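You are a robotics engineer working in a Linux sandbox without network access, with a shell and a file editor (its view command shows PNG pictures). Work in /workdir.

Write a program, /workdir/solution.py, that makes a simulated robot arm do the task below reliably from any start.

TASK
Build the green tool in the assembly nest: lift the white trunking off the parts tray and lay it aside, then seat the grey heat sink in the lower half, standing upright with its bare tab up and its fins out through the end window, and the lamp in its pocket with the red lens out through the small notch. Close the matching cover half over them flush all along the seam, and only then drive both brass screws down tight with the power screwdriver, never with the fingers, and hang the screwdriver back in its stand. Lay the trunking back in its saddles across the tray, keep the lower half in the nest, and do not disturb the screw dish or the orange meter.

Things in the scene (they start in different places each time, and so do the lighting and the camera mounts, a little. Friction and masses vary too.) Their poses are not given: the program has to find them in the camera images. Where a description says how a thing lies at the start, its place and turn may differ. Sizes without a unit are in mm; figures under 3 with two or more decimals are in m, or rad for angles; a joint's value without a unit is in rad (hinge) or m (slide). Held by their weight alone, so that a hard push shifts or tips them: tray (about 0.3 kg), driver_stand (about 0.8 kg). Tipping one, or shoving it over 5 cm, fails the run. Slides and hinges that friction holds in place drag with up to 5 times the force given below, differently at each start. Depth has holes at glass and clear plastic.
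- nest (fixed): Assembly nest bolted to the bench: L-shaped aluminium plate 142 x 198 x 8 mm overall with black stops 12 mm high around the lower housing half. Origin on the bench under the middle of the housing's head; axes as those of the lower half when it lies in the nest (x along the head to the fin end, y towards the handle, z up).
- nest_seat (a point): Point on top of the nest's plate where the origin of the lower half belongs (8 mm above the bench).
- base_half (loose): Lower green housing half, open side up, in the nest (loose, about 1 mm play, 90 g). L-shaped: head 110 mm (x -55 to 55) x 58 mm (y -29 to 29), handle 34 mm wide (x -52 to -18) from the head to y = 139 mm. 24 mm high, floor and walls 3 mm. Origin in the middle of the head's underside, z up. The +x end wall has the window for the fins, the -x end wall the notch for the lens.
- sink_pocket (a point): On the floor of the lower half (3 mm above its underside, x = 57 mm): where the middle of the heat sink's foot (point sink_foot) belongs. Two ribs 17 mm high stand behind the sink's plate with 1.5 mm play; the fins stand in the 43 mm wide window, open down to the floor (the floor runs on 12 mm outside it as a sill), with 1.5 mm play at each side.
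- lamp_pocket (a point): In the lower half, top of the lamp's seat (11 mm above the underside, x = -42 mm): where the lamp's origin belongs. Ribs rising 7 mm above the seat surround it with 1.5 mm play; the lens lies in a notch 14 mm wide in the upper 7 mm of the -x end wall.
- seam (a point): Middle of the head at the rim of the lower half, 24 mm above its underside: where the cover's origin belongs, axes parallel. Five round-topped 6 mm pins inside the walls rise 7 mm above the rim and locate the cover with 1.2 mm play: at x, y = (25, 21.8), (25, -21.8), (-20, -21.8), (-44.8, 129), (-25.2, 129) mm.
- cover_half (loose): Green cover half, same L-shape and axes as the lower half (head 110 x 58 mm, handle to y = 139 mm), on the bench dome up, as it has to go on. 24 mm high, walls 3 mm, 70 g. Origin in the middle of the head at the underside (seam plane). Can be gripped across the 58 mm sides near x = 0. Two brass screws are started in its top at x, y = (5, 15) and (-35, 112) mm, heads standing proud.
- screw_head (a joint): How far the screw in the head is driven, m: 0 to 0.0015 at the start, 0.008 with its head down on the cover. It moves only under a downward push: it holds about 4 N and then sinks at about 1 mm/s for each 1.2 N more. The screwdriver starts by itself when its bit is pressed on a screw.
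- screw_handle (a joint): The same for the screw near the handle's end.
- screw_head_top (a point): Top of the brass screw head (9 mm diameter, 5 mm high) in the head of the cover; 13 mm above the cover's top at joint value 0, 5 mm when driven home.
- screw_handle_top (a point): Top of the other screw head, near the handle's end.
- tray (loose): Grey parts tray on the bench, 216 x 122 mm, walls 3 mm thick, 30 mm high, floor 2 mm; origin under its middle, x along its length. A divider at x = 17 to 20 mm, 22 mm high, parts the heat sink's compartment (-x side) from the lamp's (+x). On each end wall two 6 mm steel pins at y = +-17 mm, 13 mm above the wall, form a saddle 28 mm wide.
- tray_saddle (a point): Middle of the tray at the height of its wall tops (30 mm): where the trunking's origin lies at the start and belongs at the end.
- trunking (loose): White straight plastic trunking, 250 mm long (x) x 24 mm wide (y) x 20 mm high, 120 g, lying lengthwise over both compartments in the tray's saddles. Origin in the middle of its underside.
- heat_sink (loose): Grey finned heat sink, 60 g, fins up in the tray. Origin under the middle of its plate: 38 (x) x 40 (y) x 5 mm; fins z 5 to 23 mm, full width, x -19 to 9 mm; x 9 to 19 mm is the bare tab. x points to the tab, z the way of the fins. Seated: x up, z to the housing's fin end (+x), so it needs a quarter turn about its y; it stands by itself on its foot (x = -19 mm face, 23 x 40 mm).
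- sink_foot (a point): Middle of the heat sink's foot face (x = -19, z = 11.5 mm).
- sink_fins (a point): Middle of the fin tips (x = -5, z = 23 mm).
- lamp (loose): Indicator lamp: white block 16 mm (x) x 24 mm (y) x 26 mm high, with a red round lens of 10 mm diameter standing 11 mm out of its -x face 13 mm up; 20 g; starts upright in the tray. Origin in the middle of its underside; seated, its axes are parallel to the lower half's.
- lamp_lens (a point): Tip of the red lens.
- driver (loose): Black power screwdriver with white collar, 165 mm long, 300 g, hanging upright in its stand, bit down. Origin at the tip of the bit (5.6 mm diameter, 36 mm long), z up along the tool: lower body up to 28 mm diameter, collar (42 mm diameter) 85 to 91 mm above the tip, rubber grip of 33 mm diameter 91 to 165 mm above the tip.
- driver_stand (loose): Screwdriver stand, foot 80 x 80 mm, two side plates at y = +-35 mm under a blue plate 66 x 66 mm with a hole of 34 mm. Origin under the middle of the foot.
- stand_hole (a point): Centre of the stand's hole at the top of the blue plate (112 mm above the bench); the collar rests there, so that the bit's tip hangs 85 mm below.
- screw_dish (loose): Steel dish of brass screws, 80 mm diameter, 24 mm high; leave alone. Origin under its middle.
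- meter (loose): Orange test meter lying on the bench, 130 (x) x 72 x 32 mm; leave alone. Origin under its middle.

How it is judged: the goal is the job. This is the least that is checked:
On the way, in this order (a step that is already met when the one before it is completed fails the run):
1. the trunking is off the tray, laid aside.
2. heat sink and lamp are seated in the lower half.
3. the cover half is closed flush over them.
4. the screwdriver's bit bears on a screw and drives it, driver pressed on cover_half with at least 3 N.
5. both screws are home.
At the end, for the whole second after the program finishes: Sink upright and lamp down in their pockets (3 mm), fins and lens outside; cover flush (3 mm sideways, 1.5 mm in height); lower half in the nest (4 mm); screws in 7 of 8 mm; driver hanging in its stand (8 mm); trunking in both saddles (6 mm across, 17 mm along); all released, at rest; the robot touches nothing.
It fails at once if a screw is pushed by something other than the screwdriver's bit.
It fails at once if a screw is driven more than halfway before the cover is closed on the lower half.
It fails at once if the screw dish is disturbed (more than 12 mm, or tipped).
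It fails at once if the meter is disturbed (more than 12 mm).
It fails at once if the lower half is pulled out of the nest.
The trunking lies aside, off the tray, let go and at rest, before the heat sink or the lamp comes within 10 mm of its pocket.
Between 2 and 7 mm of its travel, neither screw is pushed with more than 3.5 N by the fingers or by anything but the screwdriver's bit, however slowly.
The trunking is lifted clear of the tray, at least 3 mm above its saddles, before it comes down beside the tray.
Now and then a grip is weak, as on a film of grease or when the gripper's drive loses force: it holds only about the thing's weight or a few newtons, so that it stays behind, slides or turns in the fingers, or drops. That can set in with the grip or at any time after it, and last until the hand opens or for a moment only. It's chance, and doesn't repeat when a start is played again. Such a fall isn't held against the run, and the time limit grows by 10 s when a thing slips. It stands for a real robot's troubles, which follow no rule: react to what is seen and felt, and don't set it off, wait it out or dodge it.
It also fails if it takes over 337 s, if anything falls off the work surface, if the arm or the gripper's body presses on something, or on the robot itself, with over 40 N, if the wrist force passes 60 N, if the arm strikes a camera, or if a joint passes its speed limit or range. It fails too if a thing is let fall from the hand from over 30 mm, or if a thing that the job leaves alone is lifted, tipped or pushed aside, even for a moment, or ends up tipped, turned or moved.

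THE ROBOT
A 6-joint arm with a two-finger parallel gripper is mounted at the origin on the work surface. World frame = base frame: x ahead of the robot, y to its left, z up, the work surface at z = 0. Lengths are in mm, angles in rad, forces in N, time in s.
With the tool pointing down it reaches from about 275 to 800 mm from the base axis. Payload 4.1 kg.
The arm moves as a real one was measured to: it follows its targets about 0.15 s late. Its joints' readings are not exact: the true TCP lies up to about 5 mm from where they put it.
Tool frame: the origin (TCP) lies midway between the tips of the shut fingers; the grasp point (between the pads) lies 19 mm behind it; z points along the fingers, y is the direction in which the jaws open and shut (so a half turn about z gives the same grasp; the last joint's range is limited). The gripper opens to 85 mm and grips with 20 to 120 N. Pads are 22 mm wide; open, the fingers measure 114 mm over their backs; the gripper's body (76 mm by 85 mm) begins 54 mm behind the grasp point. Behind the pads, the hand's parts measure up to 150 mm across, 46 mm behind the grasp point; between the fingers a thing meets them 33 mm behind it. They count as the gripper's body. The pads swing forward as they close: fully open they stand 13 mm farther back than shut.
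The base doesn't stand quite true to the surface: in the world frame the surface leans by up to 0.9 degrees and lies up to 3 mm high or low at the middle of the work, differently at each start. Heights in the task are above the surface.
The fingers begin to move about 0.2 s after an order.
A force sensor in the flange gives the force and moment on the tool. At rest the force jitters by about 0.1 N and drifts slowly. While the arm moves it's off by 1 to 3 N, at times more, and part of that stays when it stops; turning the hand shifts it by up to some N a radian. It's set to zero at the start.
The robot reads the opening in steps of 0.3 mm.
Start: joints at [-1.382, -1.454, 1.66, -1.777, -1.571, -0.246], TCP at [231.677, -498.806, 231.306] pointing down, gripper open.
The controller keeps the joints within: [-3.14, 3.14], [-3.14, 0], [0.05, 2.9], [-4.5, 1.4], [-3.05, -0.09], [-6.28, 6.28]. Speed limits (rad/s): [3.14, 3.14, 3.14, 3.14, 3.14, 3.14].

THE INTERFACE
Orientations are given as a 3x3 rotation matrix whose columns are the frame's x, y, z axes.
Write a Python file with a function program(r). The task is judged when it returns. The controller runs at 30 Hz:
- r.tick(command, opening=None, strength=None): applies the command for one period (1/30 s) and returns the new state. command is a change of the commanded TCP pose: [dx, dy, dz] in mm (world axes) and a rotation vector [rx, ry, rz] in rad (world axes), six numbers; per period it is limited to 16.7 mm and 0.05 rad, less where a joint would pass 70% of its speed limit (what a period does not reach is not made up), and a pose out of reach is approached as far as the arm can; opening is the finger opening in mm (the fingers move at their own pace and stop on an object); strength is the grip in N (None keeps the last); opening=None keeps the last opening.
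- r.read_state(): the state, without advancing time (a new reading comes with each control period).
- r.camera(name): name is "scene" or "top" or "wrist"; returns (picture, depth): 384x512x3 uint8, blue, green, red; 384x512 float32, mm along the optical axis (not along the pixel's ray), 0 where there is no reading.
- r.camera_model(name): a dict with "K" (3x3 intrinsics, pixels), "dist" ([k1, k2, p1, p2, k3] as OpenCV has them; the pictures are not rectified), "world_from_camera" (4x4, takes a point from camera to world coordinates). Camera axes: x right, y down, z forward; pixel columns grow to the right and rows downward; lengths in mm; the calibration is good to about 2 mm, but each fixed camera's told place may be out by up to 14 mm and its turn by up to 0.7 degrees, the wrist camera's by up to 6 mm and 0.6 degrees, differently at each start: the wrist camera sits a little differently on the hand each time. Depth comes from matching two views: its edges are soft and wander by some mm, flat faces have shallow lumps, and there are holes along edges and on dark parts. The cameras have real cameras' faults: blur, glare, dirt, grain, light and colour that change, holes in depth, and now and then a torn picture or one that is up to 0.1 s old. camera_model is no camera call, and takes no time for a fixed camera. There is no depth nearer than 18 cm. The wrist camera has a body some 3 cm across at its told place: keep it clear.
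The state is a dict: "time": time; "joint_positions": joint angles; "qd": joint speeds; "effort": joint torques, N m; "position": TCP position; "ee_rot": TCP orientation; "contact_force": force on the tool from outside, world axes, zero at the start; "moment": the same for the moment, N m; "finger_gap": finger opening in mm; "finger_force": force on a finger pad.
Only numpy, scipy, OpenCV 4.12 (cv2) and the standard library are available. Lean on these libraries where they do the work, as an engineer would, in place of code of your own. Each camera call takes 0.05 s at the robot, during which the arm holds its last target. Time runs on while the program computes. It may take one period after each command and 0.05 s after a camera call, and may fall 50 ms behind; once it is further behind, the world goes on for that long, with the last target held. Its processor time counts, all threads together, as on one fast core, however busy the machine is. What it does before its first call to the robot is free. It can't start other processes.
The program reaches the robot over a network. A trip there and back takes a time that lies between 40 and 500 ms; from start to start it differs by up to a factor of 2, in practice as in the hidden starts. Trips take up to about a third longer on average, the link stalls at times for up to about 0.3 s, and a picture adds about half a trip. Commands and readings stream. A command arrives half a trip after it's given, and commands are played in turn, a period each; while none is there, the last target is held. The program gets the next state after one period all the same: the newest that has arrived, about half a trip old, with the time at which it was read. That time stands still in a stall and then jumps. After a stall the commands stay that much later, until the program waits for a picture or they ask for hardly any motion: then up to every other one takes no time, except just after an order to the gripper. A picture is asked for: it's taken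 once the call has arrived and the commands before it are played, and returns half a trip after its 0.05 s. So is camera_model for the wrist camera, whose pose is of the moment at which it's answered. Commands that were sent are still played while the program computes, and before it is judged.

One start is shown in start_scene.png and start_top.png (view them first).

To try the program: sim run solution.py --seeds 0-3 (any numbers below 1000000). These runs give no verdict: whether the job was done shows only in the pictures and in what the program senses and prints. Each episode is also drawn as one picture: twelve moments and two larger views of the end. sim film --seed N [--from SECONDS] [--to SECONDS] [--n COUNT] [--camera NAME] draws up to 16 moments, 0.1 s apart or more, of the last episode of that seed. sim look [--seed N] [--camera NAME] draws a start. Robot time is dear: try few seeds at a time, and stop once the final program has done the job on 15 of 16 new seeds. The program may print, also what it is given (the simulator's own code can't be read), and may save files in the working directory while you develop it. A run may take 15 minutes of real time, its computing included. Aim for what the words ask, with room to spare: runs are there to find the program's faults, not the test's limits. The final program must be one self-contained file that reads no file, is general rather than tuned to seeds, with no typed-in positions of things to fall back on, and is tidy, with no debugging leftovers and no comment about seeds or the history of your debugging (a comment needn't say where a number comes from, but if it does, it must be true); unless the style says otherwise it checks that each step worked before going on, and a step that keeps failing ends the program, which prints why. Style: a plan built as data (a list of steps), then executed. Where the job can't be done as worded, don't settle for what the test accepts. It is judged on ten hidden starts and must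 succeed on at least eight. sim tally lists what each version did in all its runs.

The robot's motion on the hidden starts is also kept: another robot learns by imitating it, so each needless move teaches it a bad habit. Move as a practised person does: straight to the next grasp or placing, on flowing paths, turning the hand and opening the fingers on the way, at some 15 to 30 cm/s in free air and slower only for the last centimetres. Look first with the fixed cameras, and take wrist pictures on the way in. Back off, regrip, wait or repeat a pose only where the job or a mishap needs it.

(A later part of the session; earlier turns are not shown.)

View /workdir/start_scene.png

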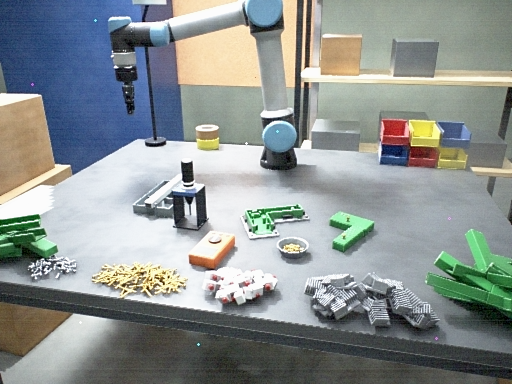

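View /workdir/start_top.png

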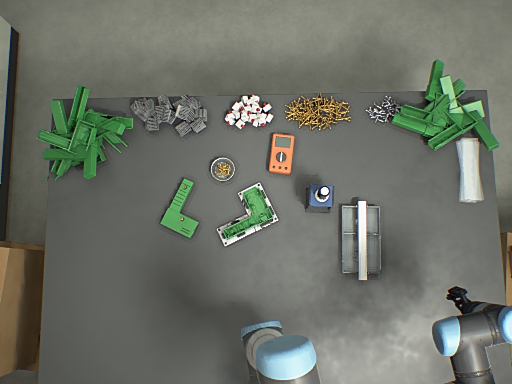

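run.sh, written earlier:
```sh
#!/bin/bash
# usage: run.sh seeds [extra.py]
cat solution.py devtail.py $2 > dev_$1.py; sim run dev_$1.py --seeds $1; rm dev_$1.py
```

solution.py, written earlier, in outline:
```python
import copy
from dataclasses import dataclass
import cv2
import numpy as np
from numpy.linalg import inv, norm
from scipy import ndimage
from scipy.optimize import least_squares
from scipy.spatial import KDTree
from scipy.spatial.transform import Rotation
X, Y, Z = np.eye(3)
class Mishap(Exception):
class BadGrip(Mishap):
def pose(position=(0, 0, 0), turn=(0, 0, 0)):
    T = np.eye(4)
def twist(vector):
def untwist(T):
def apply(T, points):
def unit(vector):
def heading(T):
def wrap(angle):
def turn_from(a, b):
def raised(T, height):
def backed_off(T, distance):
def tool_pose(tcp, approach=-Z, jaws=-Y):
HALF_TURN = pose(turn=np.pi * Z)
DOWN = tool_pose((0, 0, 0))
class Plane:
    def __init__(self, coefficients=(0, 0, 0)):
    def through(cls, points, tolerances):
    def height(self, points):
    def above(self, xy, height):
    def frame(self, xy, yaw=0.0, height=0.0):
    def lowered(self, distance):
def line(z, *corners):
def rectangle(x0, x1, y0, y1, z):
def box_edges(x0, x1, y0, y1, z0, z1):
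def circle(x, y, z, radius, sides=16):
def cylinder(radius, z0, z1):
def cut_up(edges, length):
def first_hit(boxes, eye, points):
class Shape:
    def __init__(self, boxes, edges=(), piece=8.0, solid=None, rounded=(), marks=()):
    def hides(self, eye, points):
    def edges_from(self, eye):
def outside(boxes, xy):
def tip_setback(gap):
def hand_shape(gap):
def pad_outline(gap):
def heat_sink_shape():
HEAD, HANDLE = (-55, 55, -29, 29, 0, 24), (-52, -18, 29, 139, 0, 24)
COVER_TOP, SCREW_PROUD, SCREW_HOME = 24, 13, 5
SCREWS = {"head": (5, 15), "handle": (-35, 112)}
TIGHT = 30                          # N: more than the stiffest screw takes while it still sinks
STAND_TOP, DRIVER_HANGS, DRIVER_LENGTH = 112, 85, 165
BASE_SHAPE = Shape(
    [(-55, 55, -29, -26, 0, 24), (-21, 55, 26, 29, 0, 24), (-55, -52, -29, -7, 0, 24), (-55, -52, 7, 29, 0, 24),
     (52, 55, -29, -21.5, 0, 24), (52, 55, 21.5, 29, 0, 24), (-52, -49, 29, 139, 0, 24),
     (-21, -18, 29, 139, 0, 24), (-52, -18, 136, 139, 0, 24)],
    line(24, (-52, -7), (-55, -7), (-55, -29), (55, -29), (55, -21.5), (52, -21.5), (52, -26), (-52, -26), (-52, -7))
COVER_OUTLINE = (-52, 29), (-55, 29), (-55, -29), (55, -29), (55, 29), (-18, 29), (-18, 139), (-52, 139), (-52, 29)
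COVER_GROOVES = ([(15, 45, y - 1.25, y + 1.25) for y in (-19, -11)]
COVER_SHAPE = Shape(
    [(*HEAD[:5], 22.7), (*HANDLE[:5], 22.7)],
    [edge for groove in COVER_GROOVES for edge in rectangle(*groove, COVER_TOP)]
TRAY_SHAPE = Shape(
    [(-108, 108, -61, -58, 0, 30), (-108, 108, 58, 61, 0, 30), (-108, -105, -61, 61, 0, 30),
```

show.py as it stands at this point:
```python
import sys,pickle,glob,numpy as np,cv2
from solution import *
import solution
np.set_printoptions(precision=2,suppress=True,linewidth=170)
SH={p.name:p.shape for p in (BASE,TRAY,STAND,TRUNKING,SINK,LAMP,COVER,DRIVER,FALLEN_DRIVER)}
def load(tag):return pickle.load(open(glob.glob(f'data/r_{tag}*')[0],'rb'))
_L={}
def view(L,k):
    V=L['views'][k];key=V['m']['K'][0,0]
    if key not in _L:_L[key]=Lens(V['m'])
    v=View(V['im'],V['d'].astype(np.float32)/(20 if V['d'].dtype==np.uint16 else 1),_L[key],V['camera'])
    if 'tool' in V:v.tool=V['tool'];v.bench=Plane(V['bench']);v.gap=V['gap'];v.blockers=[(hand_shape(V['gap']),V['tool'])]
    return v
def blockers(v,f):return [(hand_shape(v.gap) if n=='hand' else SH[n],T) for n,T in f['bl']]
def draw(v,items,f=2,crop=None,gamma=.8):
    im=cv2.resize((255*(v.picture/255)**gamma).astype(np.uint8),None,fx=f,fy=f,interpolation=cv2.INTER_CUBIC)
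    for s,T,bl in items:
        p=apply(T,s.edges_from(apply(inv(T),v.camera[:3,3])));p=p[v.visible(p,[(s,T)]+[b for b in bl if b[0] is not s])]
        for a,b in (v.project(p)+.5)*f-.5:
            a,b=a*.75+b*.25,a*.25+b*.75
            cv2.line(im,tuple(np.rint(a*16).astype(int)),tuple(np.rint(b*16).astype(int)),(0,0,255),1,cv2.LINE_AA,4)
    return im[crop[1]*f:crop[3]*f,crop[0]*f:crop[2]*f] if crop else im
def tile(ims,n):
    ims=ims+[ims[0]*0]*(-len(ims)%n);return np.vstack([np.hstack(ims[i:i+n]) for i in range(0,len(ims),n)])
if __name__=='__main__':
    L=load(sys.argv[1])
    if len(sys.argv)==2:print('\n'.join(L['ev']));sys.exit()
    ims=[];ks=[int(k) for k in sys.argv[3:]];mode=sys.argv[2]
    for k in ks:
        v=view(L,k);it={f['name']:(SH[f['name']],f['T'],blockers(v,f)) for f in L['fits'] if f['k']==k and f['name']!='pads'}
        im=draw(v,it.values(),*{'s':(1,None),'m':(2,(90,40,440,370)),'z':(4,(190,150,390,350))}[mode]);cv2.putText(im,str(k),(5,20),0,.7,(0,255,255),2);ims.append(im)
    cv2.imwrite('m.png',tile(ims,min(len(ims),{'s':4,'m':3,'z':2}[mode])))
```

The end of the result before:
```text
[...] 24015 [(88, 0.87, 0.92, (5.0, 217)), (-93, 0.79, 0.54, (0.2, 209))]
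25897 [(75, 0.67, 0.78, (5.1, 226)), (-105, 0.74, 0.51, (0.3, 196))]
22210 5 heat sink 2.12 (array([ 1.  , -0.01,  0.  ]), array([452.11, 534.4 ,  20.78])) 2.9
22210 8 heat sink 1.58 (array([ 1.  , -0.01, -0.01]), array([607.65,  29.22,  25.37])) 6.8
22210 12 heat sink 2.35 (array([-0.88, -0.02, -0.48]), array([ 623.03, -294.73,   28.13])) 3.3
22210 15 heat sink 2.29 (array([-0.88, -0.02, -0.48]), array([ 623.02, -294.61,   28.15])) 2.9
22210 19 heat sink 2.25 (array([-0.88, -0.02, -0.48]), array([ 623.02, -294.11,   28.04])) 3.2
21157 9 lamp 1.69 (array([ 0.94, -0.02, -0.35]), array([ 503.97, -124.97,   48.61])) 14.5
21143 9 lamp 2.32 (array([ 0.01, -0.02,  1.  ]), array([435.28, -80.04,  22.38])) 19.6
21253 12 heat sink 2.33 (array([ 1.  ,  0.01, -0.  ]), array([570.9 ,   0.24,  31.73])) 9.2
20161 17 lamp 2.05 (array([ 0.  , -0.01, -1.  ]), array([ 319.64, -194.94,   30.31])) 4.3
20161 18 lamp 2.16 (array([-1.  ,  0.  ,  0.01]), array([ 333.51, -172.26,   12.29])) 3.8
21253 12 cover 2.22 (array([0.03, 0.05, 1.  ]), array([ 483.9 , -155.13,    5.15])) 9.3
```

```bash
cd /workdir && sim film --seed 112 --from 59.5 --to 66.2 --n 4 --camera wrist; sim film --seed 112 --from 59.5 --to 66.2 --n 4 --camera scene
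```

```text
picture: /workdir/pics/part_8_112.png
picture: /workdir/pics/part_9_112.png
```

View /workdir/pics/part_8_112.png

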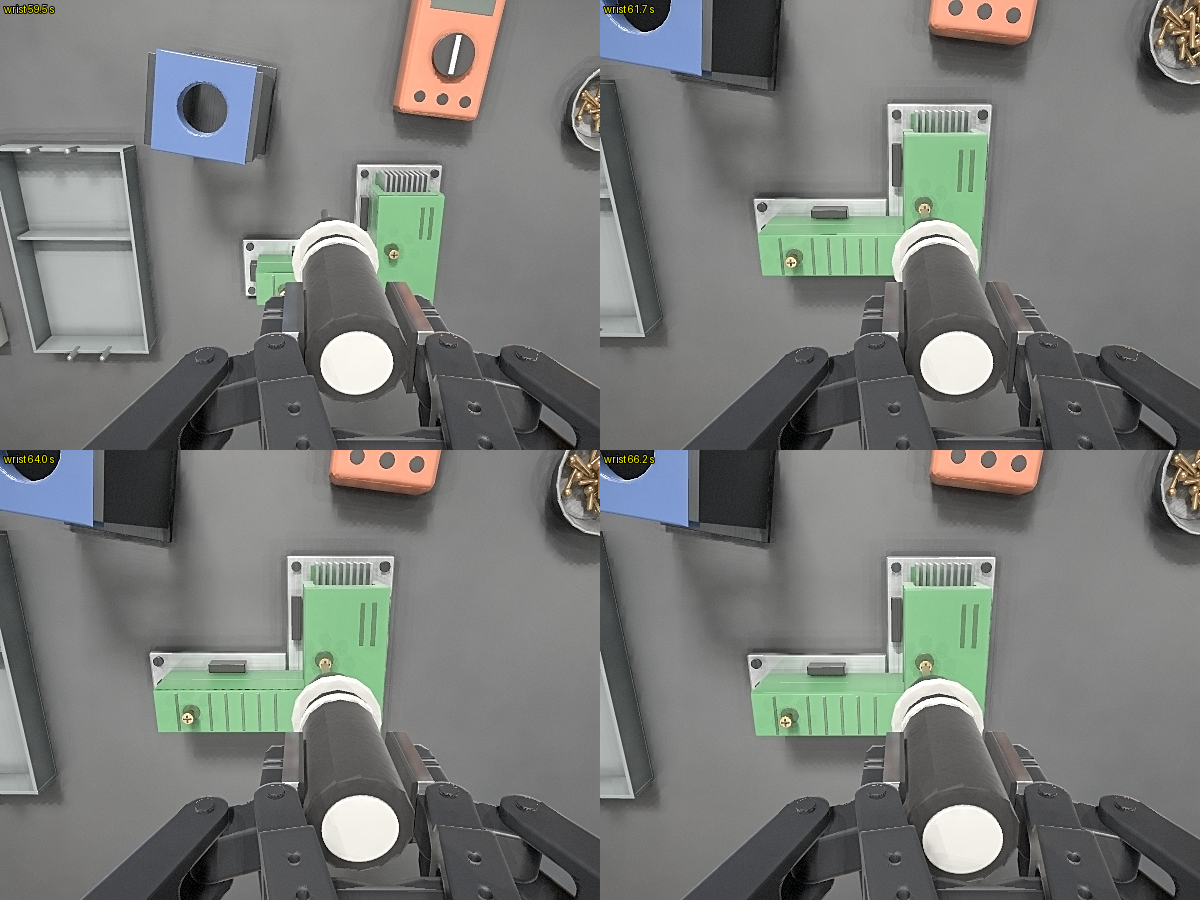

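```bash
cd /workdir && awk 'length>120{print FILENAME": "FNR": "length}' solution.py; python3 - <<'E'
import ast,re
s=open('solution.py').read();t=ast.parse(s)
names={n.name for n in ast.walk(t) if isinstance(n,(ast.FunctionDef,ast.ClassDef))}|{x.id for n in t.body if isinstance(n,ast.Assign) for tg in n.targets for x in ast.walk(tg) if isinstance(x,ast.Name)}
print('unused:',[n for n in names if len(re.findall(r'\b'+n+r'\b',s))<2]); print(re.findall(r'(?i).*(?:seed|debug|todo|open\().*',s))
E
cp solution.py final_c.py; sim run solution.py --seeds 120-123 | grep -v "done:\|printed"; sim run solution.py --seeds 124-127 | grep -v "done:\|printed"
```

```text
unused: ['program']
[]
seed 120: ran (118.08 s, 27.51 s of it while the program computed)
  peaks (forces smoothed over 0.04 s; joint_speed as a share of its limit): {'wrist_N': 23.07, 'joint_speed': 0.65}
      14.8 s  seat the heat sink: the heat sink is not where it should be
      20.6 s  seat the heat sink: the heat sink is not where it should be
      26.4 s  seat the heat sink: the heat sink is not where it should be
      31.3 s  seat the heat sink: the heat sink is not where it should be
      37.5 s  seat the heat sink: the heat sink is not where it should be
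      42.6 s  seat the heat sink: the heat sink is not where it should be
      69.5 s  seat the lamp: the lamp does not sit in its place
     113.7 s  seat the lamp: the lamp is not where it should be
     114.9 s  seat the lamp: there is no room for the fingers round the lamp
     114.9 s  seat the lamp: there is no room for the fingers round the lamp
     114.9 s  seat the lamp: there is no room for the fingers round the lamp
     114.9 s  seat the lamp: there is no room for the fingers round the lamp
     114.9 s  seat the lamp: there is no room for the fingers round the lamp
    Stopped: could not seat the lamp in 7 attempts.
seed 121: ran (98.1 s, 1.5 s of it while the program computed)
  peaks (forces smoothed over 0.04 s; joint_speed as a share of its limit): {'wrist_N': 30.31, 'joint_speed': 0.57}
    The tool is assembled.
seed 122: ran (86.44 s, 0.95 s of it while the program computed)
  peaks (forces smoothed over 0.04 s; joint_speed as a share of its limit): {'wrist_N': 29.21, 'joint_speed': 0.62}
    The tool is assembled.
seed 123: ran (90.81 s, 0.97 s of it while the program computed)
  peaks (forces smoothed over 0.04 s; joint_speed as a share of its limit): {'wrist_N': 33.44, 'joint_speed': 0.69}
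    The tool is assembled.
seed 120 drawn, picture: /workdir/pics/film_66_120.png
seed 121 drawn, picture: /workdir/pics/film_66_121.png
seed 122 drawn, picture: /workdir/pics/film_66_122.png
seed 123 drawn, picture: /workdir/pics/film_66_123.png
4 run
seed 124: ran (98.14 s, 1.73 s of it while the program computed)
  peaks (forces smoothed over 0.04 s; joint_speed as a share of its limit): {'wrist_N': 30.8, 'joint_speed': 0.55}
    The tool is assembled.
seed 125: ran (99.02 s, 1.68 s of it while the program computed)
  peaks (forces smoothed over 0.04 s; joint_speed as a share of its limit): {'wrist_N': 31.14, 'joint_speed': 0.47}
       6.7 s  lay the trunking aside: the part slipped out of the fingers
    The tool is assembled.
seed 126: ran (90.93 s, 1.49 s of it while the program computed)
  peaks (forces smoothed over 0.04 s; joint_speed as a share of its limit): {'wrist_N': 30.11, 'joint_speed': 0.41}
       6.3 s  lay the trunking aside: the part slipped out of the fingers
    The tool is assembled.
seed 127: ran (102.43 s, 1.91 s of it while the program computed)
  peaks (forces smoothed over 0.04 s; joint_speed as a share of its limit): {'wrist_N': 35.56, 'joint_speed': 0.57}
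    The tool is assembled.
seed 124 drawn, picture: /workdir/pics/film_70_124.png
seed 125 drawn, picture: /workdir/pics/film_70_125.png
seed 126 drawn, picture: /workdir/pics/film_70_126.png
seed 127 drawn, picture: /workdir/pics/film_70_127.png
4 run
```

View /workdir/pics/film_66_120.png

```bash
cd /workdir && sim film --seed 120 --from 10 --to 72 --n 16 --camera wrist; echo 'del PLAN[5:];ATTEMPTS=7' > xf.py; cat >> xf.py <<'E'
_ex=execute
def execute(c,s):
    global ATTEMPTS
    if 'lamp' in s.name:ATTEMPTS=1
    return _ex(c,s)
E
./run.sh 120 xf.py | tee o1.txt; t=$(grep -o "log [0-9]*" o1.txt | cut -c5-); python3 show.py $t | cut -c1-150 | grep -v "   depth" | awk '!/   fit/ || $1<15.5 || $1>44' | head -90
```

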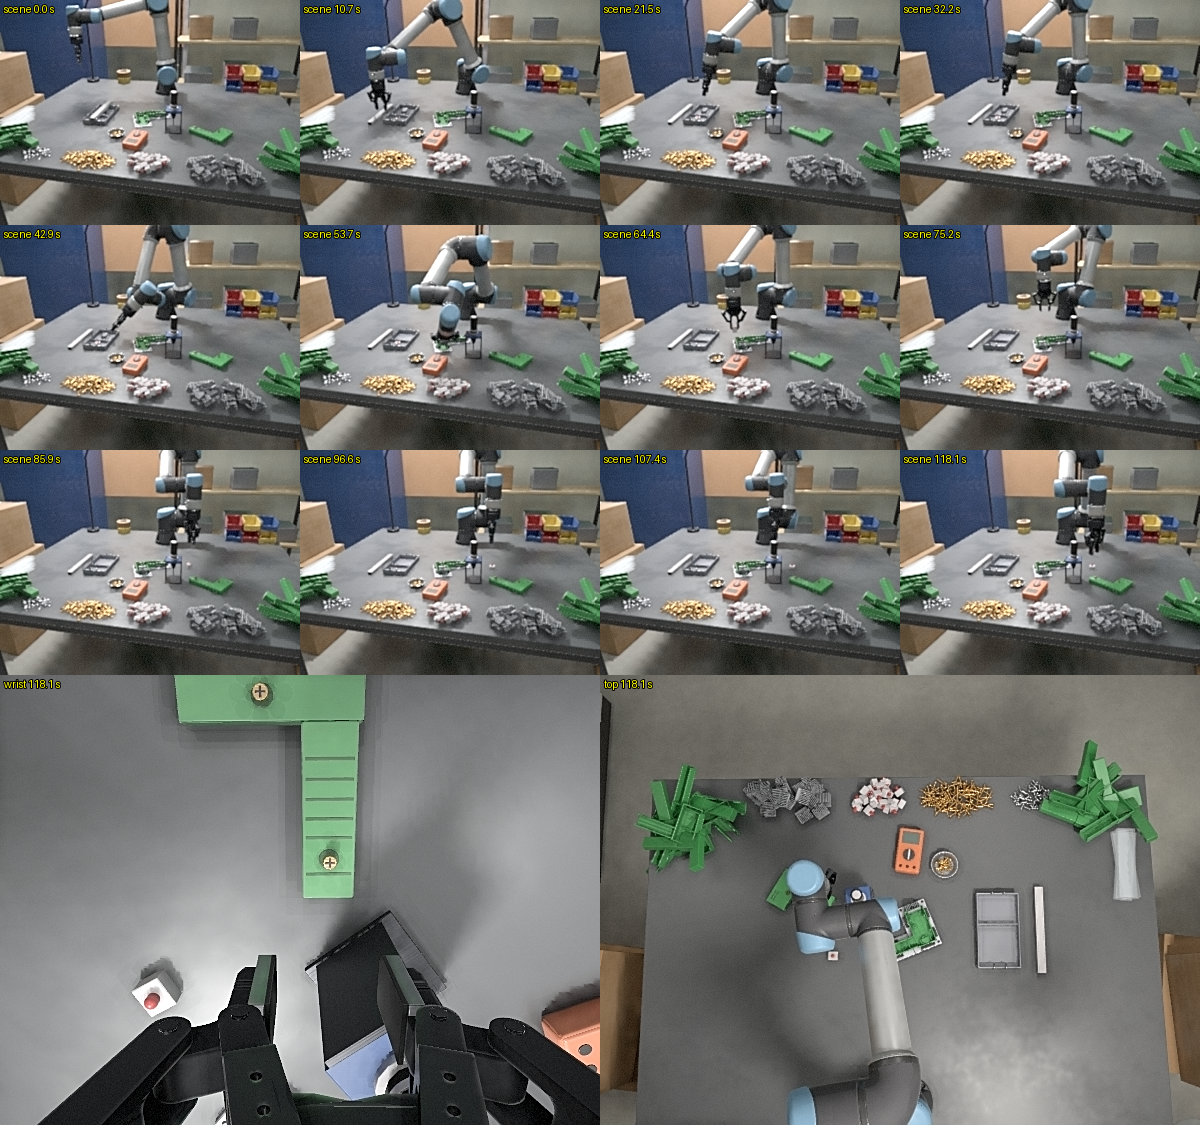

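```text
picture: /workdir/pics/part_10_120.png
seed 120: ran (69.76 s, 6.74 s of it while the program computed)
  peaks (forces smoothed over 0.04 s; joint_speed as a share of its limit): {'wrist_N': 10.21, 'joint_speed': 0.69}
  printed:
       0.9 s  done: survey the bench
      11.4 s  done: lay the trunking aside
      11.4 s  done: find the parts in the tray
      14.4 s  seat the heat sink: the heat sink is not where it should be
      20.0 s  seat the heat sink: the heat sink is not where it should be
      24.7 s  seat the heat sink: the heat sink is not where it should be
      31.0 s  seat the heat sink: the fingers closed to 18.9 mm with 0 N
      55.6 s  done: seat the heat sink
      68.4 s  done: seat the lamp
    The tool is assembled.
    log 27645_304_544 real 386
seed 120 drawn, picture: /workdir/pics/film_71_120.png
1 run
   0.0    fit stand q=0.56 moved [-10.16  -1.71  -0.    -0.    -0.    10.72] at [550.62 108.26  -4.38] -23.3
   0.0    fit stand q=0.98 moved [ 0.4  -0.18  0.    0.   -0.   16.52] at [560.35 103.74  -4.35] 5.5
   0.0    fit stand q=0.98 moved [ 0.29 -0.32  0.    0.   -0.   -5.31] at [560.35 103.74  -4.35] 5.7
   0.0    fit stand q=0.43 moved [ -4.53  -2.1   -0.     0.     0.   -12.5 ] at [557.42  99.73  -4.26] 21.5
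   0.9    fit pads q=0.97 moved [ 0.65 -2.69  1.41 -0.   -0.    0.38] at [ 0.65 -2.69  1.41] 0.4
   0.9 look 1 tcp [ 231.68 -498.81  231.31] normal [0.23 0.91] z0 6.0 tilt [ 0.1  -0.13] shift [ 0.65 -2.69  1.41  0.38]
   2.5 go -> None gap 85.4
   3.0    fit pads q=0.97 moved [ 0.07  0.01 -0.05 -0.    0.   -0.01] at [ 0.73 -2.68  1.36] 0.4
   3.0 look 2 tcp [ 471.99 -288.01  169.  ] normal [0.21 0.65] z0 2.5 tilt [ 0.03 -0.33] shift [ 0.69 -2.69  1.38  0.38]
   3.0    fit trunking q=0.72 moved [ 1.17 -2.95  0.    0.    0.   -0.77] at [ 471.17 -274.95   32.34] -0.8
   3.0    fit tray q=0.84 moved [ 0.8  -0.53  0.16  0.05 -0.05 -0.79] at [ 477.98 -275.48    2.47] -0.8
   5.4 grip -> None gap 22.9
   6.7 go -> None gap 22.9
   9.1 press -> True gap 22.9
   9.1 lower -> 0.03042109732906789 gap 22.9
   9.5 release -> None gap 38.7
  10.9 go -> None gap 40.9
  11.4 look 3 tcp [ 455.48 -275.39  132.4 ] normal [0.23 0.65] z0 2.6 tilt [ 0.02 -0.33] shift [ 0.69 -2.69  1.38  0.38]
  11.4    fit trunking q=0.45 moved [ 0.    0.05  0.   -0.01  0.    0.02] at [ 479.18 -398.9     3.92] -0.7
  11.4    fit trunking q=0.47 moved [-0.36 -3.58 -0.   -0.01  0.    0.01] at [ 450.77 -398.53    4.03] -0.8
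  11.4    fit tray q=0.86 moved [-0.16 -0.16  0.01  0.01 -0.04  0.05] at [ 477.82 -275.63    2.7 ] -0.7
  11.4    fit heat sink q=0.68 moved [ 0.13  0.1  -0.    0.    0.   -2.23] at [ 431.94 -285.74    4.83] -82.2
  11.4    fit heat sink q=0.70 moved [-0.34 -0.7  -0.    0.   -0.   -2.13] at [ 430.57 -275.85    4.72] 97.9
  11.4    fit lamp q=0.97 moved [-0.46 -1.76  0.   -0.   -0.   -2.19] at [ 541.99 -273.45    4.24] 17.8
  13.6 go -> None gap 56.1
  14.2 look 4 tcp [ 425.19 -234.61   62.78] normal [-0.02  0.5 ] z0 2.3 tilt [ 0.05 -0.25] shift [ 0.69 -2.69  1.38  0.38]
  14.2    fit heat sink q=0.38 moved [ 0.22 -0.09 -0.    0.    0.    0.78] at [ 430.62 -275.62    4.64] 98.6
  14.2    fit heat sink q=0.36 moved [-2.26  1.09 -0.    0.    0.   -2.48] at [ 425.92 -276.28    4.64] 98.4
  14.4 look 5 tcp [ 425.19 -234.61   62.78] normal [-0.03  0.49] z0 2.3 tilt [ 0.05 -0.25] shift [ 0.69 -2.69  1.38  0.38]
  14.4    fit heat sink q=0.34 moved [ 0.16  0.02 -0.    0.    0.    1.23] at [ 430.52 -275.7     4.67] 99.1
  14.4    fit heat sink q=0.34 moved [-0.06  2.81 -0.   -0.    0.   -0.49] at [ 425.8  -276.37    4.67] 98.9
  14.4 recover -> None gap 56.1
  15.4 go -> None gap 56.1
  16.0 look 6 tcp [ 431.27 -280.81  142.71] normal [0.23 0.67] z0 2.8 tilt [ 0.01 -0.32] shift [ 0.69 -2.69  1.38  0.38]
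  19.2 go -> None gap 56.1
  19.8 look 7 tcp [ 426.   -237.12   63.26] normal [-0.06  0.63] z0 2.3 tilt [ 0.   -0.32] shift [ 0.69 -2.69  1.38  0.38]
  20.0 look 8 tcp [ 426.   -237.12   63.26] normal [-0.08  0.58] z0 2.3 tilt [ 0.   -0.32] shift [ 0.69 -2.69  1.38  0.38]
  20.0 recover -> None gap 56.1
  21.0 go -> None gap 56.1
  21.6 look 9 tcp [ 430.75 -281.92  142.79] normal [0.22 0.67] z0 2.8 tilt [ 0.01 -0.33] shift [ 0.69 -2.69  1.38  0.38]
  23.9 go -> None gap 56.1
  24.5 look 10 tcp [ 424.96 -235.7    62.78] normal [-0.07  0.59] z0 2.3 tilt [ 0.01 -0.32] shift [ 0.69 -2.69  1.38  0.38]
  24.7 look 11 tcp [ 424.96 -235.7    62.78] normal [-0.07  0.57] z0 2.3 tilt [ 0.01 -0.32] shift [ 0.69 -2.69  1.38  0.38]
  24.7 recover -> None gap 56.1
  25.8 go -> None gap 56.1
  26.3 look 12 tcp [ 431.06 -281.92  142.75] normal [0.23 0.69] z0 2.8 tilt [ 0.01 -0.33] shift [ 0.69 -2.69  1.38  0.38]
  28.7 go -> None gap 56.1
  29.2 look 13 tcp [ 425.1  -236.09   60.78] normal [-0.06  0.61] z0 2.3 tilt [ 0.01 -0.33] shift [ 0.69 -2.69  1.38  0.38]
  31.0 recover -> None gap 18.9
  32.5 go -> None gap 54.0
  33.0 look 14 tcp [ 423.21 -253.54   73.44] normal [0.22 0.67] z0 2.5 tilt [ 0.01 -0.33] shift [ 0.69 -2.69  1.38  0.38]
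  34.7 grip -> None gap 38.7
  36.5 go -> None gap 38.7
  39.5 press -> True gap 38.7
  39.6 lower -> -1.8608434766239745 gap 38.7
  40.0 release -> None gap 49.4
  40.0 turn_over -> None gap 49.4
  41.1 go -> None gap 54.6
  41.6 look 15 tcp [ 423.16 -511.96  145.56] normal [0.29 0.74] z0 5.3 tilt [ 0.01 -0.32] shift [ 0.69 -2.69  1.38  0.38]
  43.7 go -> None gap 56.1
  45.1 look 16 tcp [ 424.41 -464.63   63.84] normal [0.02 0.7 ] z0 4.7 tilt [ 0.01 -0.32] shift [ 0.69 -2.69  1.38  0.38]
  45.1    fit heat sink q=0.48 moved [ 1.01  1.93 -0.    0.    0.   -1.4 ] at [ 423.46 -504.89    5.21] 90.5
  46.8 grip -> None gap 38.1
  49.7 go -> None gap 38.1
  50.2 look 17 tcp [553.9  -30.9   78.01] normal [0.03 0.7 ] z0 -0.0 tilt [ 0.01 -0.32] shift [ 0.69 -2.69  1.38  0.38]
  50.2    fit heat sink q=0.84 moved [-0.08 -0.12  0.03 -0.06  0.43 -0.43] at [540.9  -35.82  77.32] 31.7
  50.2    fit heat sink q=0.89 moved [-0.75 -0.02  1.11 -0.37  0.7  -0.44] at [540.5  -35.8   76.17] 18.0
  50.2    fit lower half q=0.62 moved [-1.39  0.66  0.45  0.05 -0.05 -0.31] at [492.44 -49.37   8.67] 21.2
  53.8 press -> True gap 38.1
  53.8 lower -> 0.7155752878787939 gap 38.1
  54.2 release -> None gap 51.2
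  55.1 go -> None gap 54.0
  55.6 look 18 tcp [547.78 -27.52  80.03] normal [0.01 0.68] z0 0.0 tilt [ 0.01 -0.32] shift [ 0.69 -2.69  1.38  0.38]
  55.6    fit lower half q=0.70 moved [-0.95  0.16 -0.92  0.13 -0.1  -0.32] at [491.49 -49.58   7.82] 20.9
  55.6    fit heat sink q=0.83 moved [ 1.69  0.24  0.77 -0.14 -0.02 -0.28] at [535.48 -32.36  30.5 ] 102.2
  58.7 go -> None gap 38.1
  59.2 look 19 tcp [ 542.29 -272.59   79.74] normal [0.2  0.66] z0 2.2 tilt [ 0.01 -0.32] shift [ 0.69 -2.69  1.38  0.38]
  59.2    fit lamp q=0.40 moved [ 0.26  0.69 -0.    0.    0.    0.72] at [ 542.02 -272.71    4.24] 18.5
  59.2    fit lamp q=0.33 moved [-2.24 -0.65 -0.    0.    0.    2.1 ] at [ 542.02 -272.7     4.24] 18.4
  59.5 look 20 tcp [ 542.29 -272.59   79.74] normal [0.2  0.66] z0 2.2 tilt [ 0.01 -0.32] shift [ 0.69 -2.69  1.38  0.38]
  59.5    fit lamp q=0.26 moved [-1.1   0.54  0.   -0.   -0.    1.09] at [ 540.78 -273.27    4.23] 18.9
  59.5    fit lamp q=0.47 moved [-0.32 -1.2  -0.    0.    0.   -1.38] at [ 542.11 -272.69    4.22] 19.4
  61.1 grip -> None gap 22.6
  62.9 go -> None gap 22.6
  63.4 look 21 tcp [452.22 -64.33  79.39] normal [0.14 0.55] z0 0.8 tilt [ 0.01 -0.31] shift [ 0.69 -2.69  1.38  0.38]
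  63.4    fit lamp q=0.63 moved [ 0.03 -0.12 -0.01  0.02 -0.01 -0.07] at [452.21 -64.33  63.89] 20.9
  63.4    fit lamp q=0.71 moved [ 0.69 -0.24 -1.26  0.17 -0.56 -0.  ] at [452.64 -63.99  65.15] 20.9
  63.4    fit lower half q=0.82 moved [ 0.79 -0.84  0.55 -0.12 -0.08 -0.02] at [492.55 -50.09   8.62] 20.9
  66.5 press -> False gap 23.8
  66.5 lower -> -3.1988793425318476 gap 23.8
```

```bash
cd /workdir && python3 show.py 27645 m 3 4 13 16 18 19
```

View /workdir/pics/part_10_120.png

```text
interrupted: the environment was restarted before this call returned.
```

```text
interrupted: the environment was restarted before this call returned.
```

Call bash:
```json
{"restart": true}
```

```bash
cd /workdir && md5sum solution.py final_?.py; diff final_b.py final_c.py; pgrep -af "sim run"; timeout 30 sim tally | tail -6
```

```text
4cc3dd26194bd5954631244aa5c51b93  solution.py
e112bc86d4ad35f2f67f7e56c87d01af  final_a.py
81cbea2e9390ee9bb148fb4250a8a06d  final_b.py
4cc3dd26194bd5954631244aa5c51b93  final_c.py
500c500
<     """The share of the depth readings on a shape's bulk that lie where they should."""
---
>     """The share of the depth readings on a shape's bulk that lie where they should; small boxes count in full."""
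506,507c506,510
<     misses = (first_hit(shape.solid, eye, points) - 1) * norm(points - eye, axis=1)
<     return np.sum(abs(misses) < 3.5) / (np.isfinite(misses).sum() + 5)
---
>     hits = np.array([first_hit(box[None], eye, points) for box in shape.solid])
>     right = abs(hits.min(0) - 1) * norm(points - eye, axis=1) < 3.5
>     seen = (hits == hits.min(0)) & np.isfinite(hits)
>     weights = np.minimum(seen.sum(1), 25)
>     return weights @ ((seen & right).sum(1) / np.maximum(seen.sum(1), 1)) / (weights.sum() + 1)
version 19, dev_103.py: 1 runs, on seeds 103; peak wrist force 8 N, highest fall 0 mm, largest shift of a thing to be left alone 0 mm
version 20, dev_103.py: 1 runs, on seeds 103; peak wrist force 61 N, highest fall 0 mm, largest shift of a thing to be left alone 0 mm
version 21, solution.py: 12 runs, on seeds 103-114; peak wrist force 34 N, highest fall 1 mm, largest shift of a thing to be left alone 0 mm
version 22, dev_114.py: 1 runs, on seeds 114; peak wrist force 21 N, highest fall 0 mm, largest shift of a thing to be left alone 0 mm
version 23, solution.py as it stands: 8 runs, on seeds 120-127; peak wrist force 36 N, highest fall 0 mm, largest shift of a thing to be left alone 0 mm
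version 24, dev_120.py: 1 runs, on seeds 120; peak wrist force 10 N, highest fall 0 mm, largest shift of a thing to be left alone 0 mm
```

```bash
cd /workdir && cp final_b.py solution.py && python3 -c "import solution" && grep -niE "seed|debug|todo|open\(|pickle" solution.py; awk 'length>120' solution.py | wc -l
(setsid timeout 660 sim run solution.py --seeds 120 > last_a.txt 2>&1 &) ; (setsid timeout 660 sim run solution.py --seeds 130-132 > last_b.txt 2>&1 &)
python3 - <<'E'
import cv2,numpy as np
ims=[]
for n,seeds in ((53,range(103,107)),(57,range(107,111)),(61,range(111,115))):
    for s in seeds:
        im=cv2.imread(f'pics/film_{n}_{s}.png')[675:]
        im=np.hstack([im[:,150:500],im[:,750:1100]]);cv2.putText(im,str(s),(5,30),0,1,(0,255,255),2);ims.append(im)
cv2.imwrite('ends.png',np.vstack([np.hstack(ims[i:i+3]) for i in range(0,12,3)]))
E
```

View /workdir/ends.png

```text
0
```

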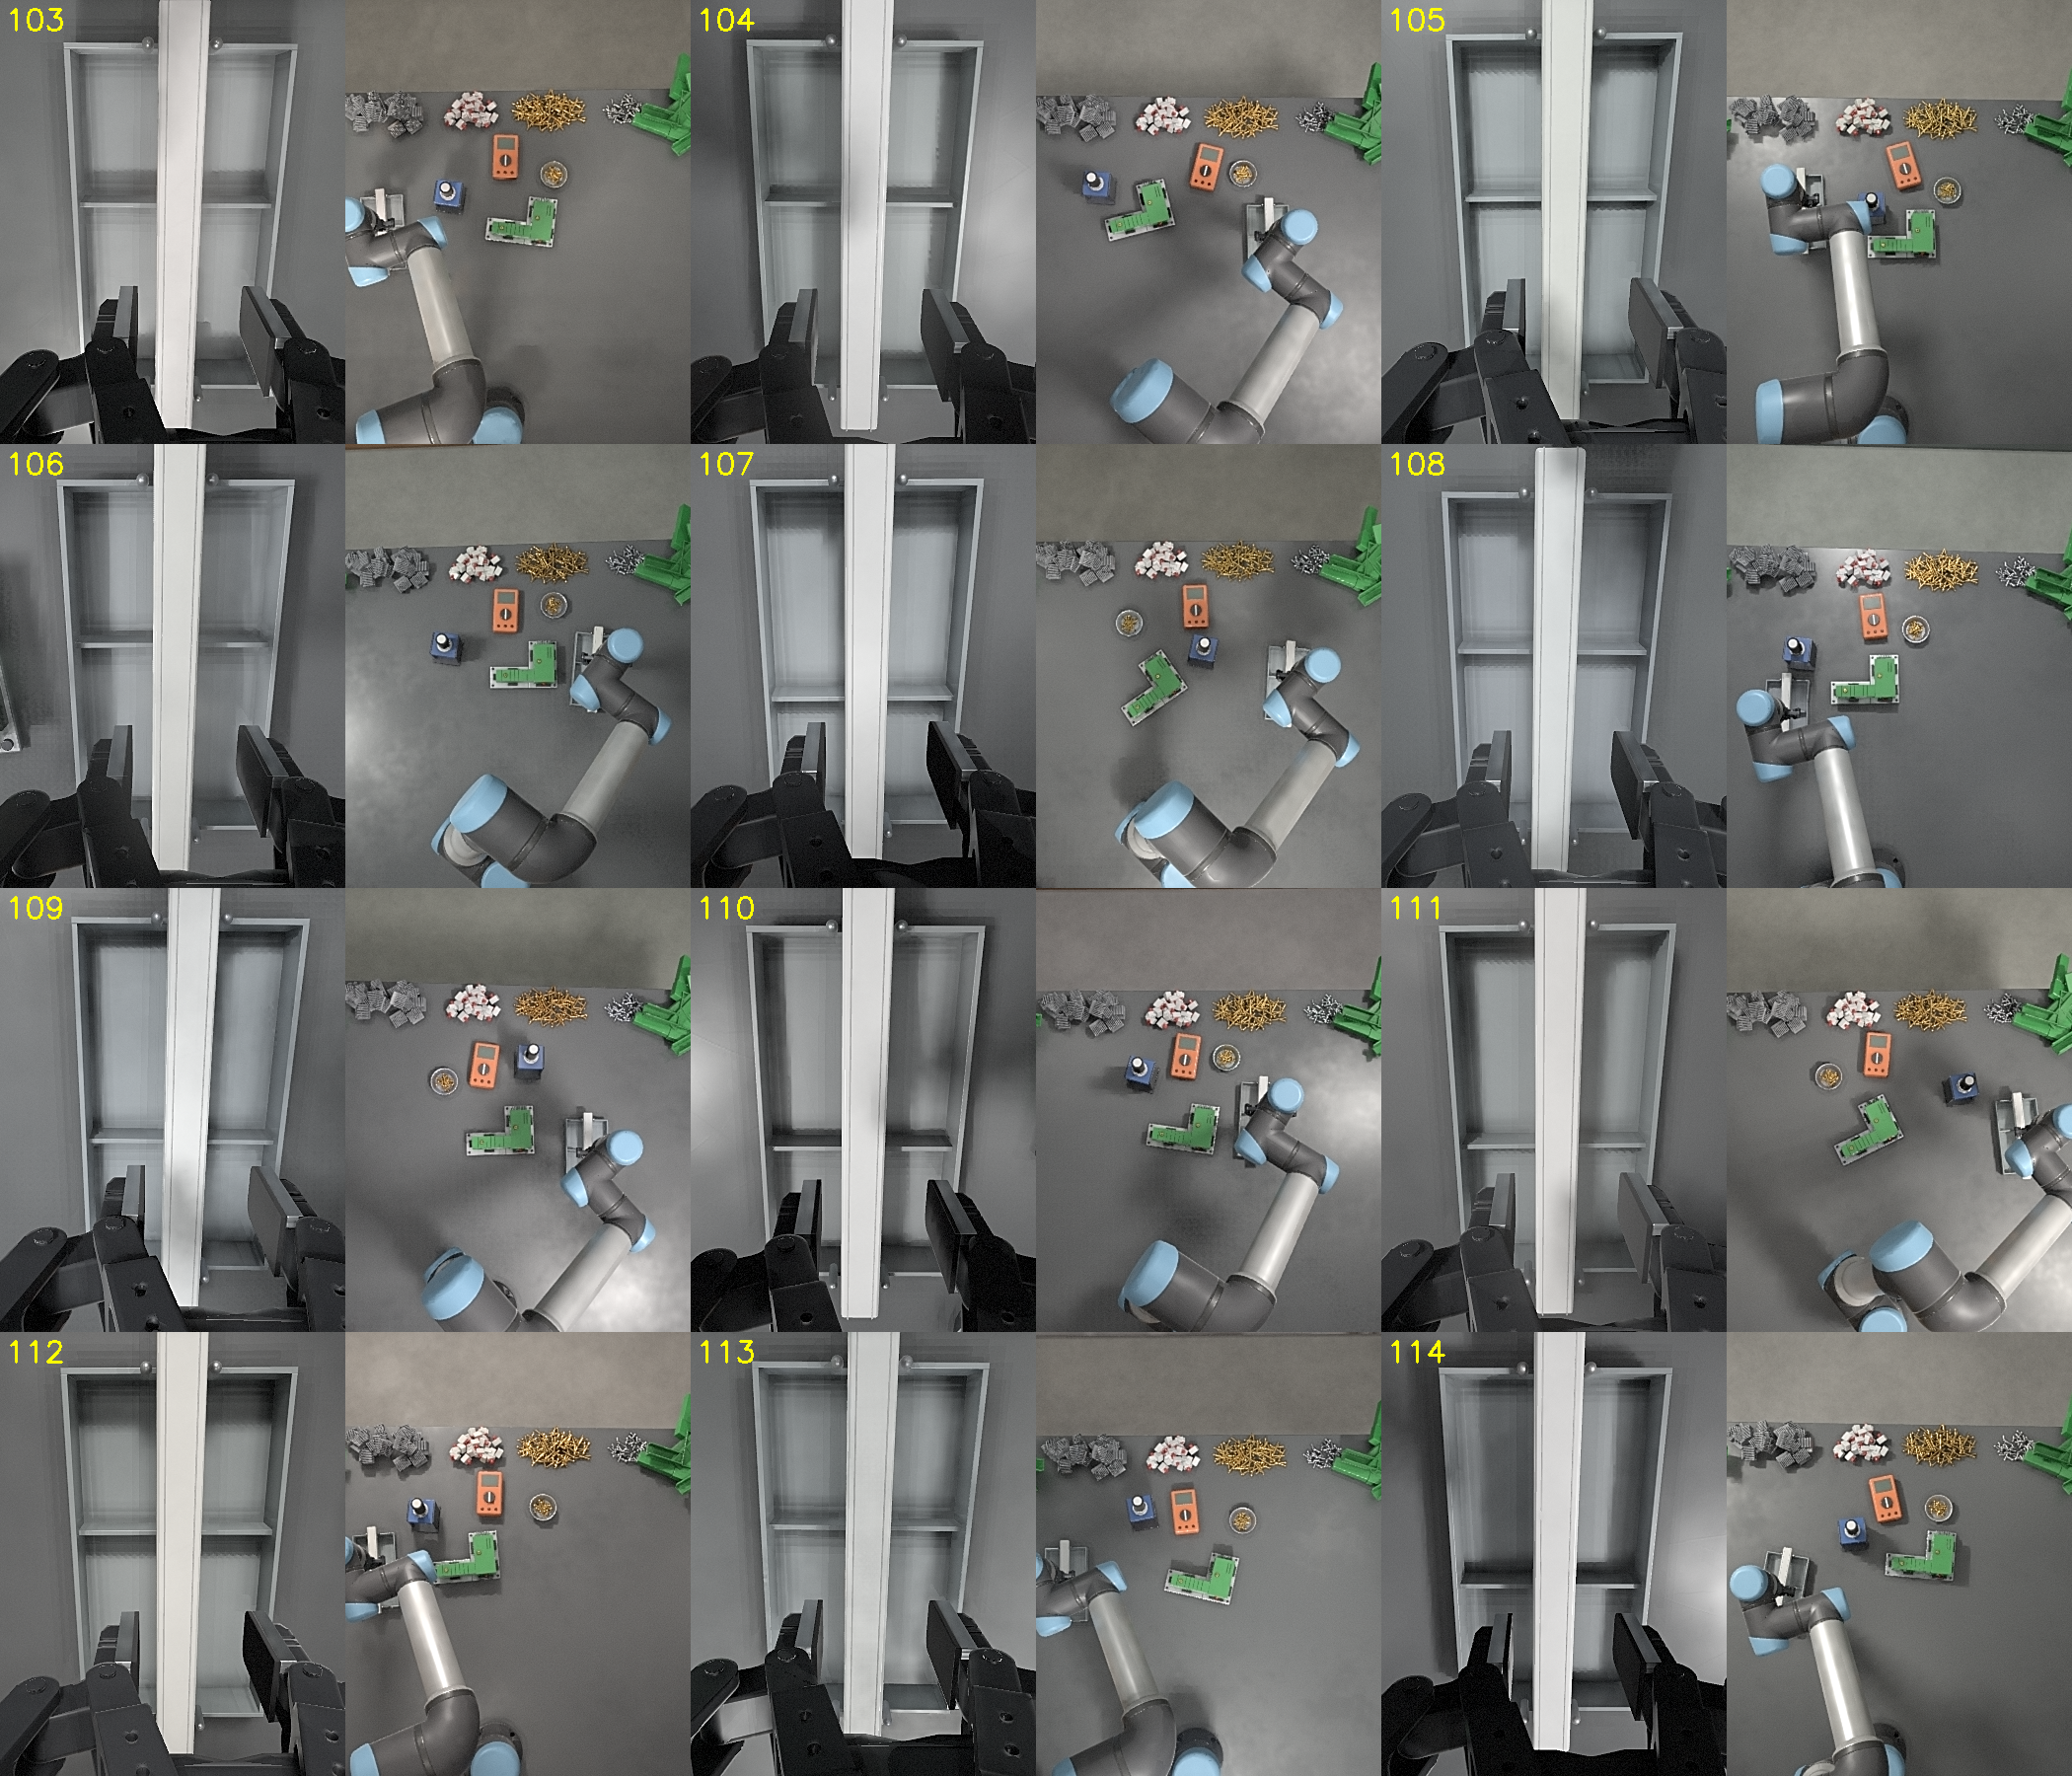

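```bash
cd /workdir && for i in $(seq 125); do pgrep -f "sim run solution.py --seeds 1[23]0" >/dev/null || break; grep -q "^1 run" last_a.txt && grep -q "^3 run" last_b.txt && break; sleep 5; done; grep -hv "done:\|printed" last_a.txt last_b.txt; timeout 20 sim tally | grep "as it stands"; cmp solution.py final_b.py && echo same
```

```text
bash: line 16: setsid: command not found
bash: line 16: setsid: command not found
version 21, solution.py as it stands: 12 runs, on seeds 103-114; peak wrist force 34 N, highest fall 1 mm, largest shift of a thing to be left alone 0 mm
same
```

```bash
cd /workdir && (timeout 660 sim run solution.py --seeds 120 > last_a.txt 2>&1 & timeout 660 sim run solution.py --seeds 130-132 > last_b.txt 2>&1; wait); grep -hv "done:\|printed" last_a.txt last_b.txt; timeout 20 sim tally | grep "as it stands"
```

```text
seed 120: stopped at 20.86 s: the force at the wrist passed 60 N (20.86 s, 2.79 s of it while the program computed)
  peaks (forces smoothed over 0.04 s; joint_speed as a share of its limit): {'wrist_N': 60.06, 'joint_speed': 0.63}
      14.7 s  seat the heat sink: the heat sink is not where it should be
seed 120 drawn, picture: /workdir/pics/film_73_120.png
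1 run
seed 130: ran (88.49 s, 0.93 s of it while the program computed)
  peaks (forces smoothed over 0.04 s; joint_speed as a share of its limit): {'wrist_N': 31.03, 'joint_speed': 0.51}
    The tool is assembled.
seed 131: ran (86.72 s, 1.64 s of it while the program computed)
  peaks (forces smoothed over 0.04 s; joint_speed as a share of its limit): {'wrist_N': 30.69, 'joint_speed': 0.54}
    The tool is assembled.
seed 132: ran (86.12 s, 1.02 s of it while the program computed)
  peaks (forces smoothed over 0.04 s; joint_speed as a share of its limit): {'wrist_N': 29.13, 'joint_speed': 0.61}
    The tool is assembled.
seed 130 drawn, picture: /workdir/pics/film_75_130.png
seed 131 drawn, picture: /workdir/pics/film_75_131.png
seed 132 drawn, picture: /workdir/pics/film_75_132.png
3 run
version 21, solution.py as it stands: 16 runs, on seeds 103-114,120,130-132; peak wrist force 60 N, highest fall 1 mm, largest shift of a thing to be left alone 0 mm
```

```bash
cd /workdir && python3 - <<'E'
import cv2,numpy as np
ims=[]
for n,s in ((73,120),(75,130),(75,131),(75,132)):
    im=cv2.imread(f'pics/film_{n}_{s}.png')[675:].copy();cv2.putText(im,str(s),(5,30),0,1,(0,255,255),2);ims.append(im)
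cv2.imwrite('ends.png',np.vstack([np.hstack(ims[:2]),np.hstack(ims[2:])]))
E
cmp solution.py final_b.py && echo same
```

View /workdir/ends.png

```text
same
```

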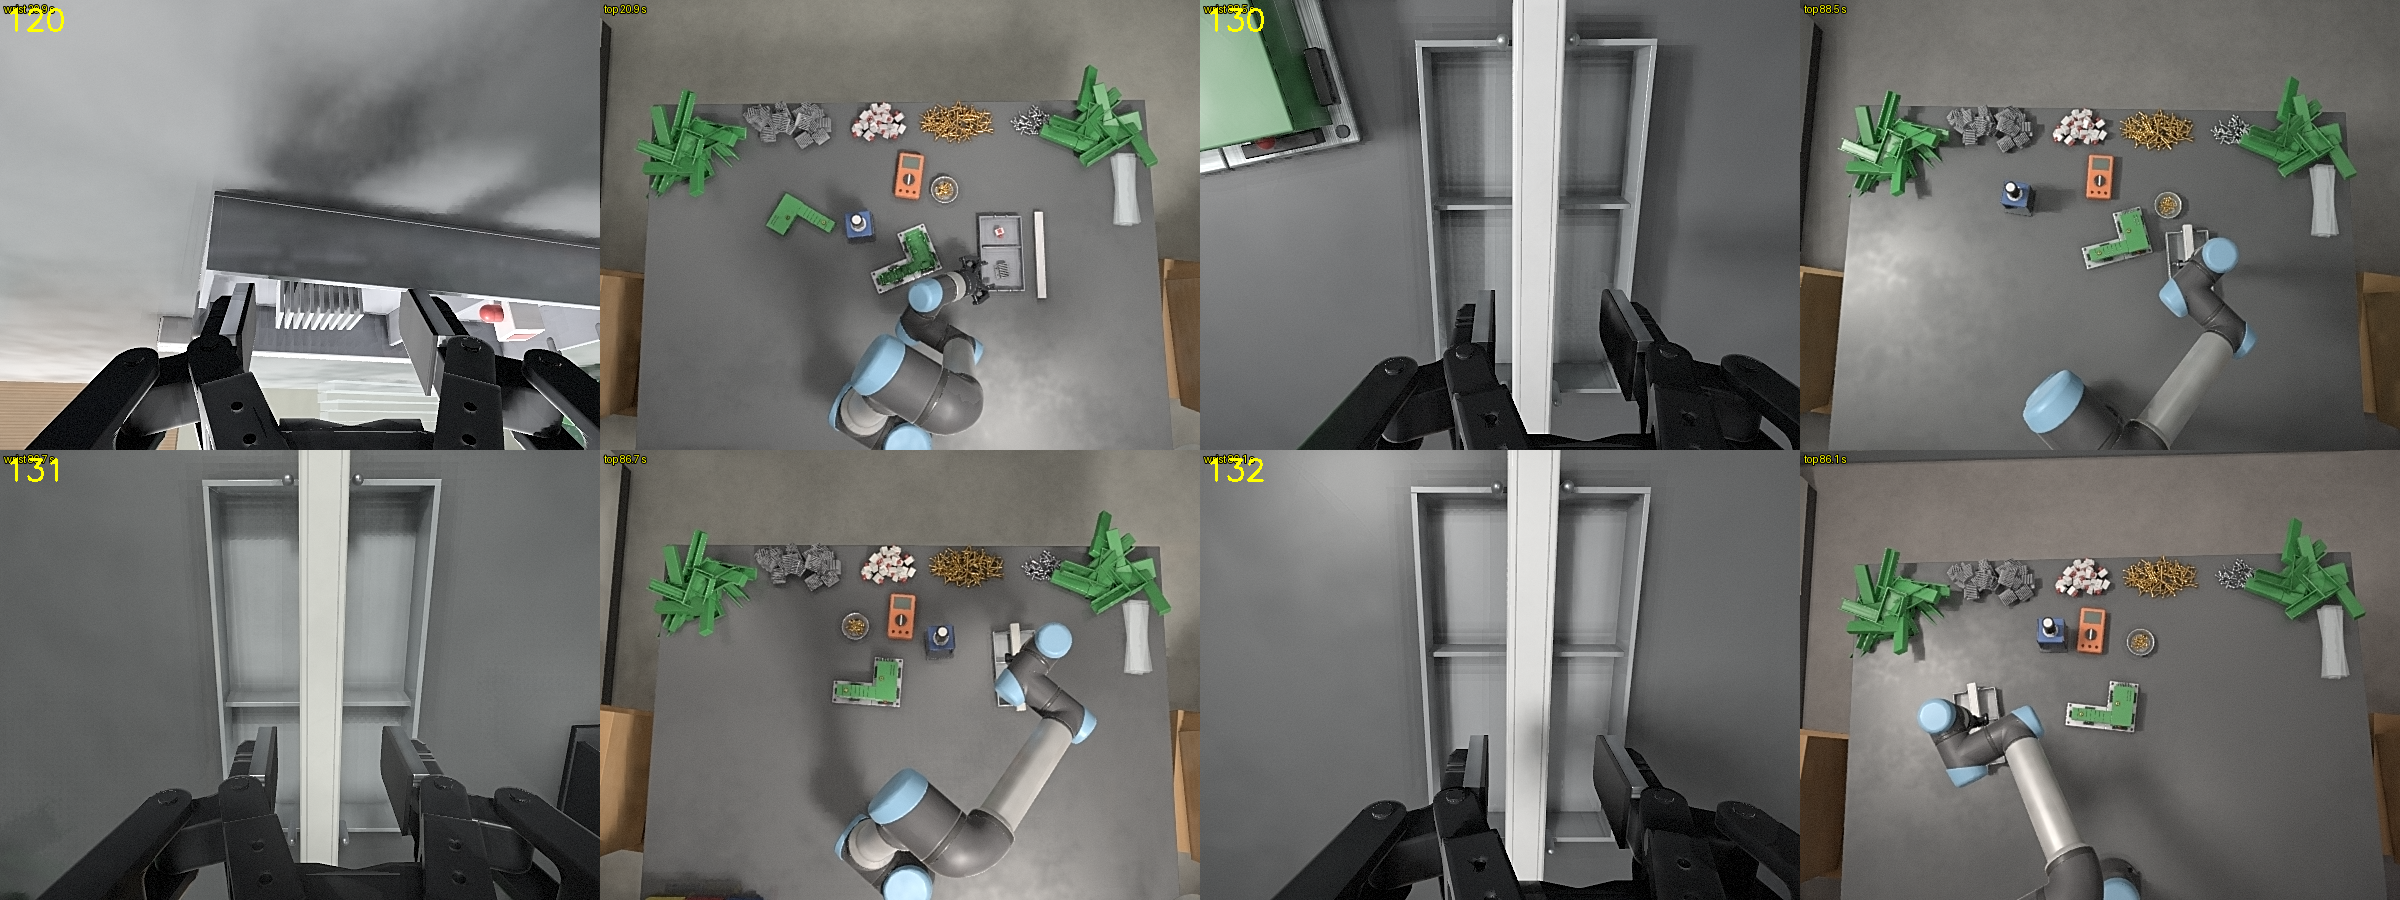

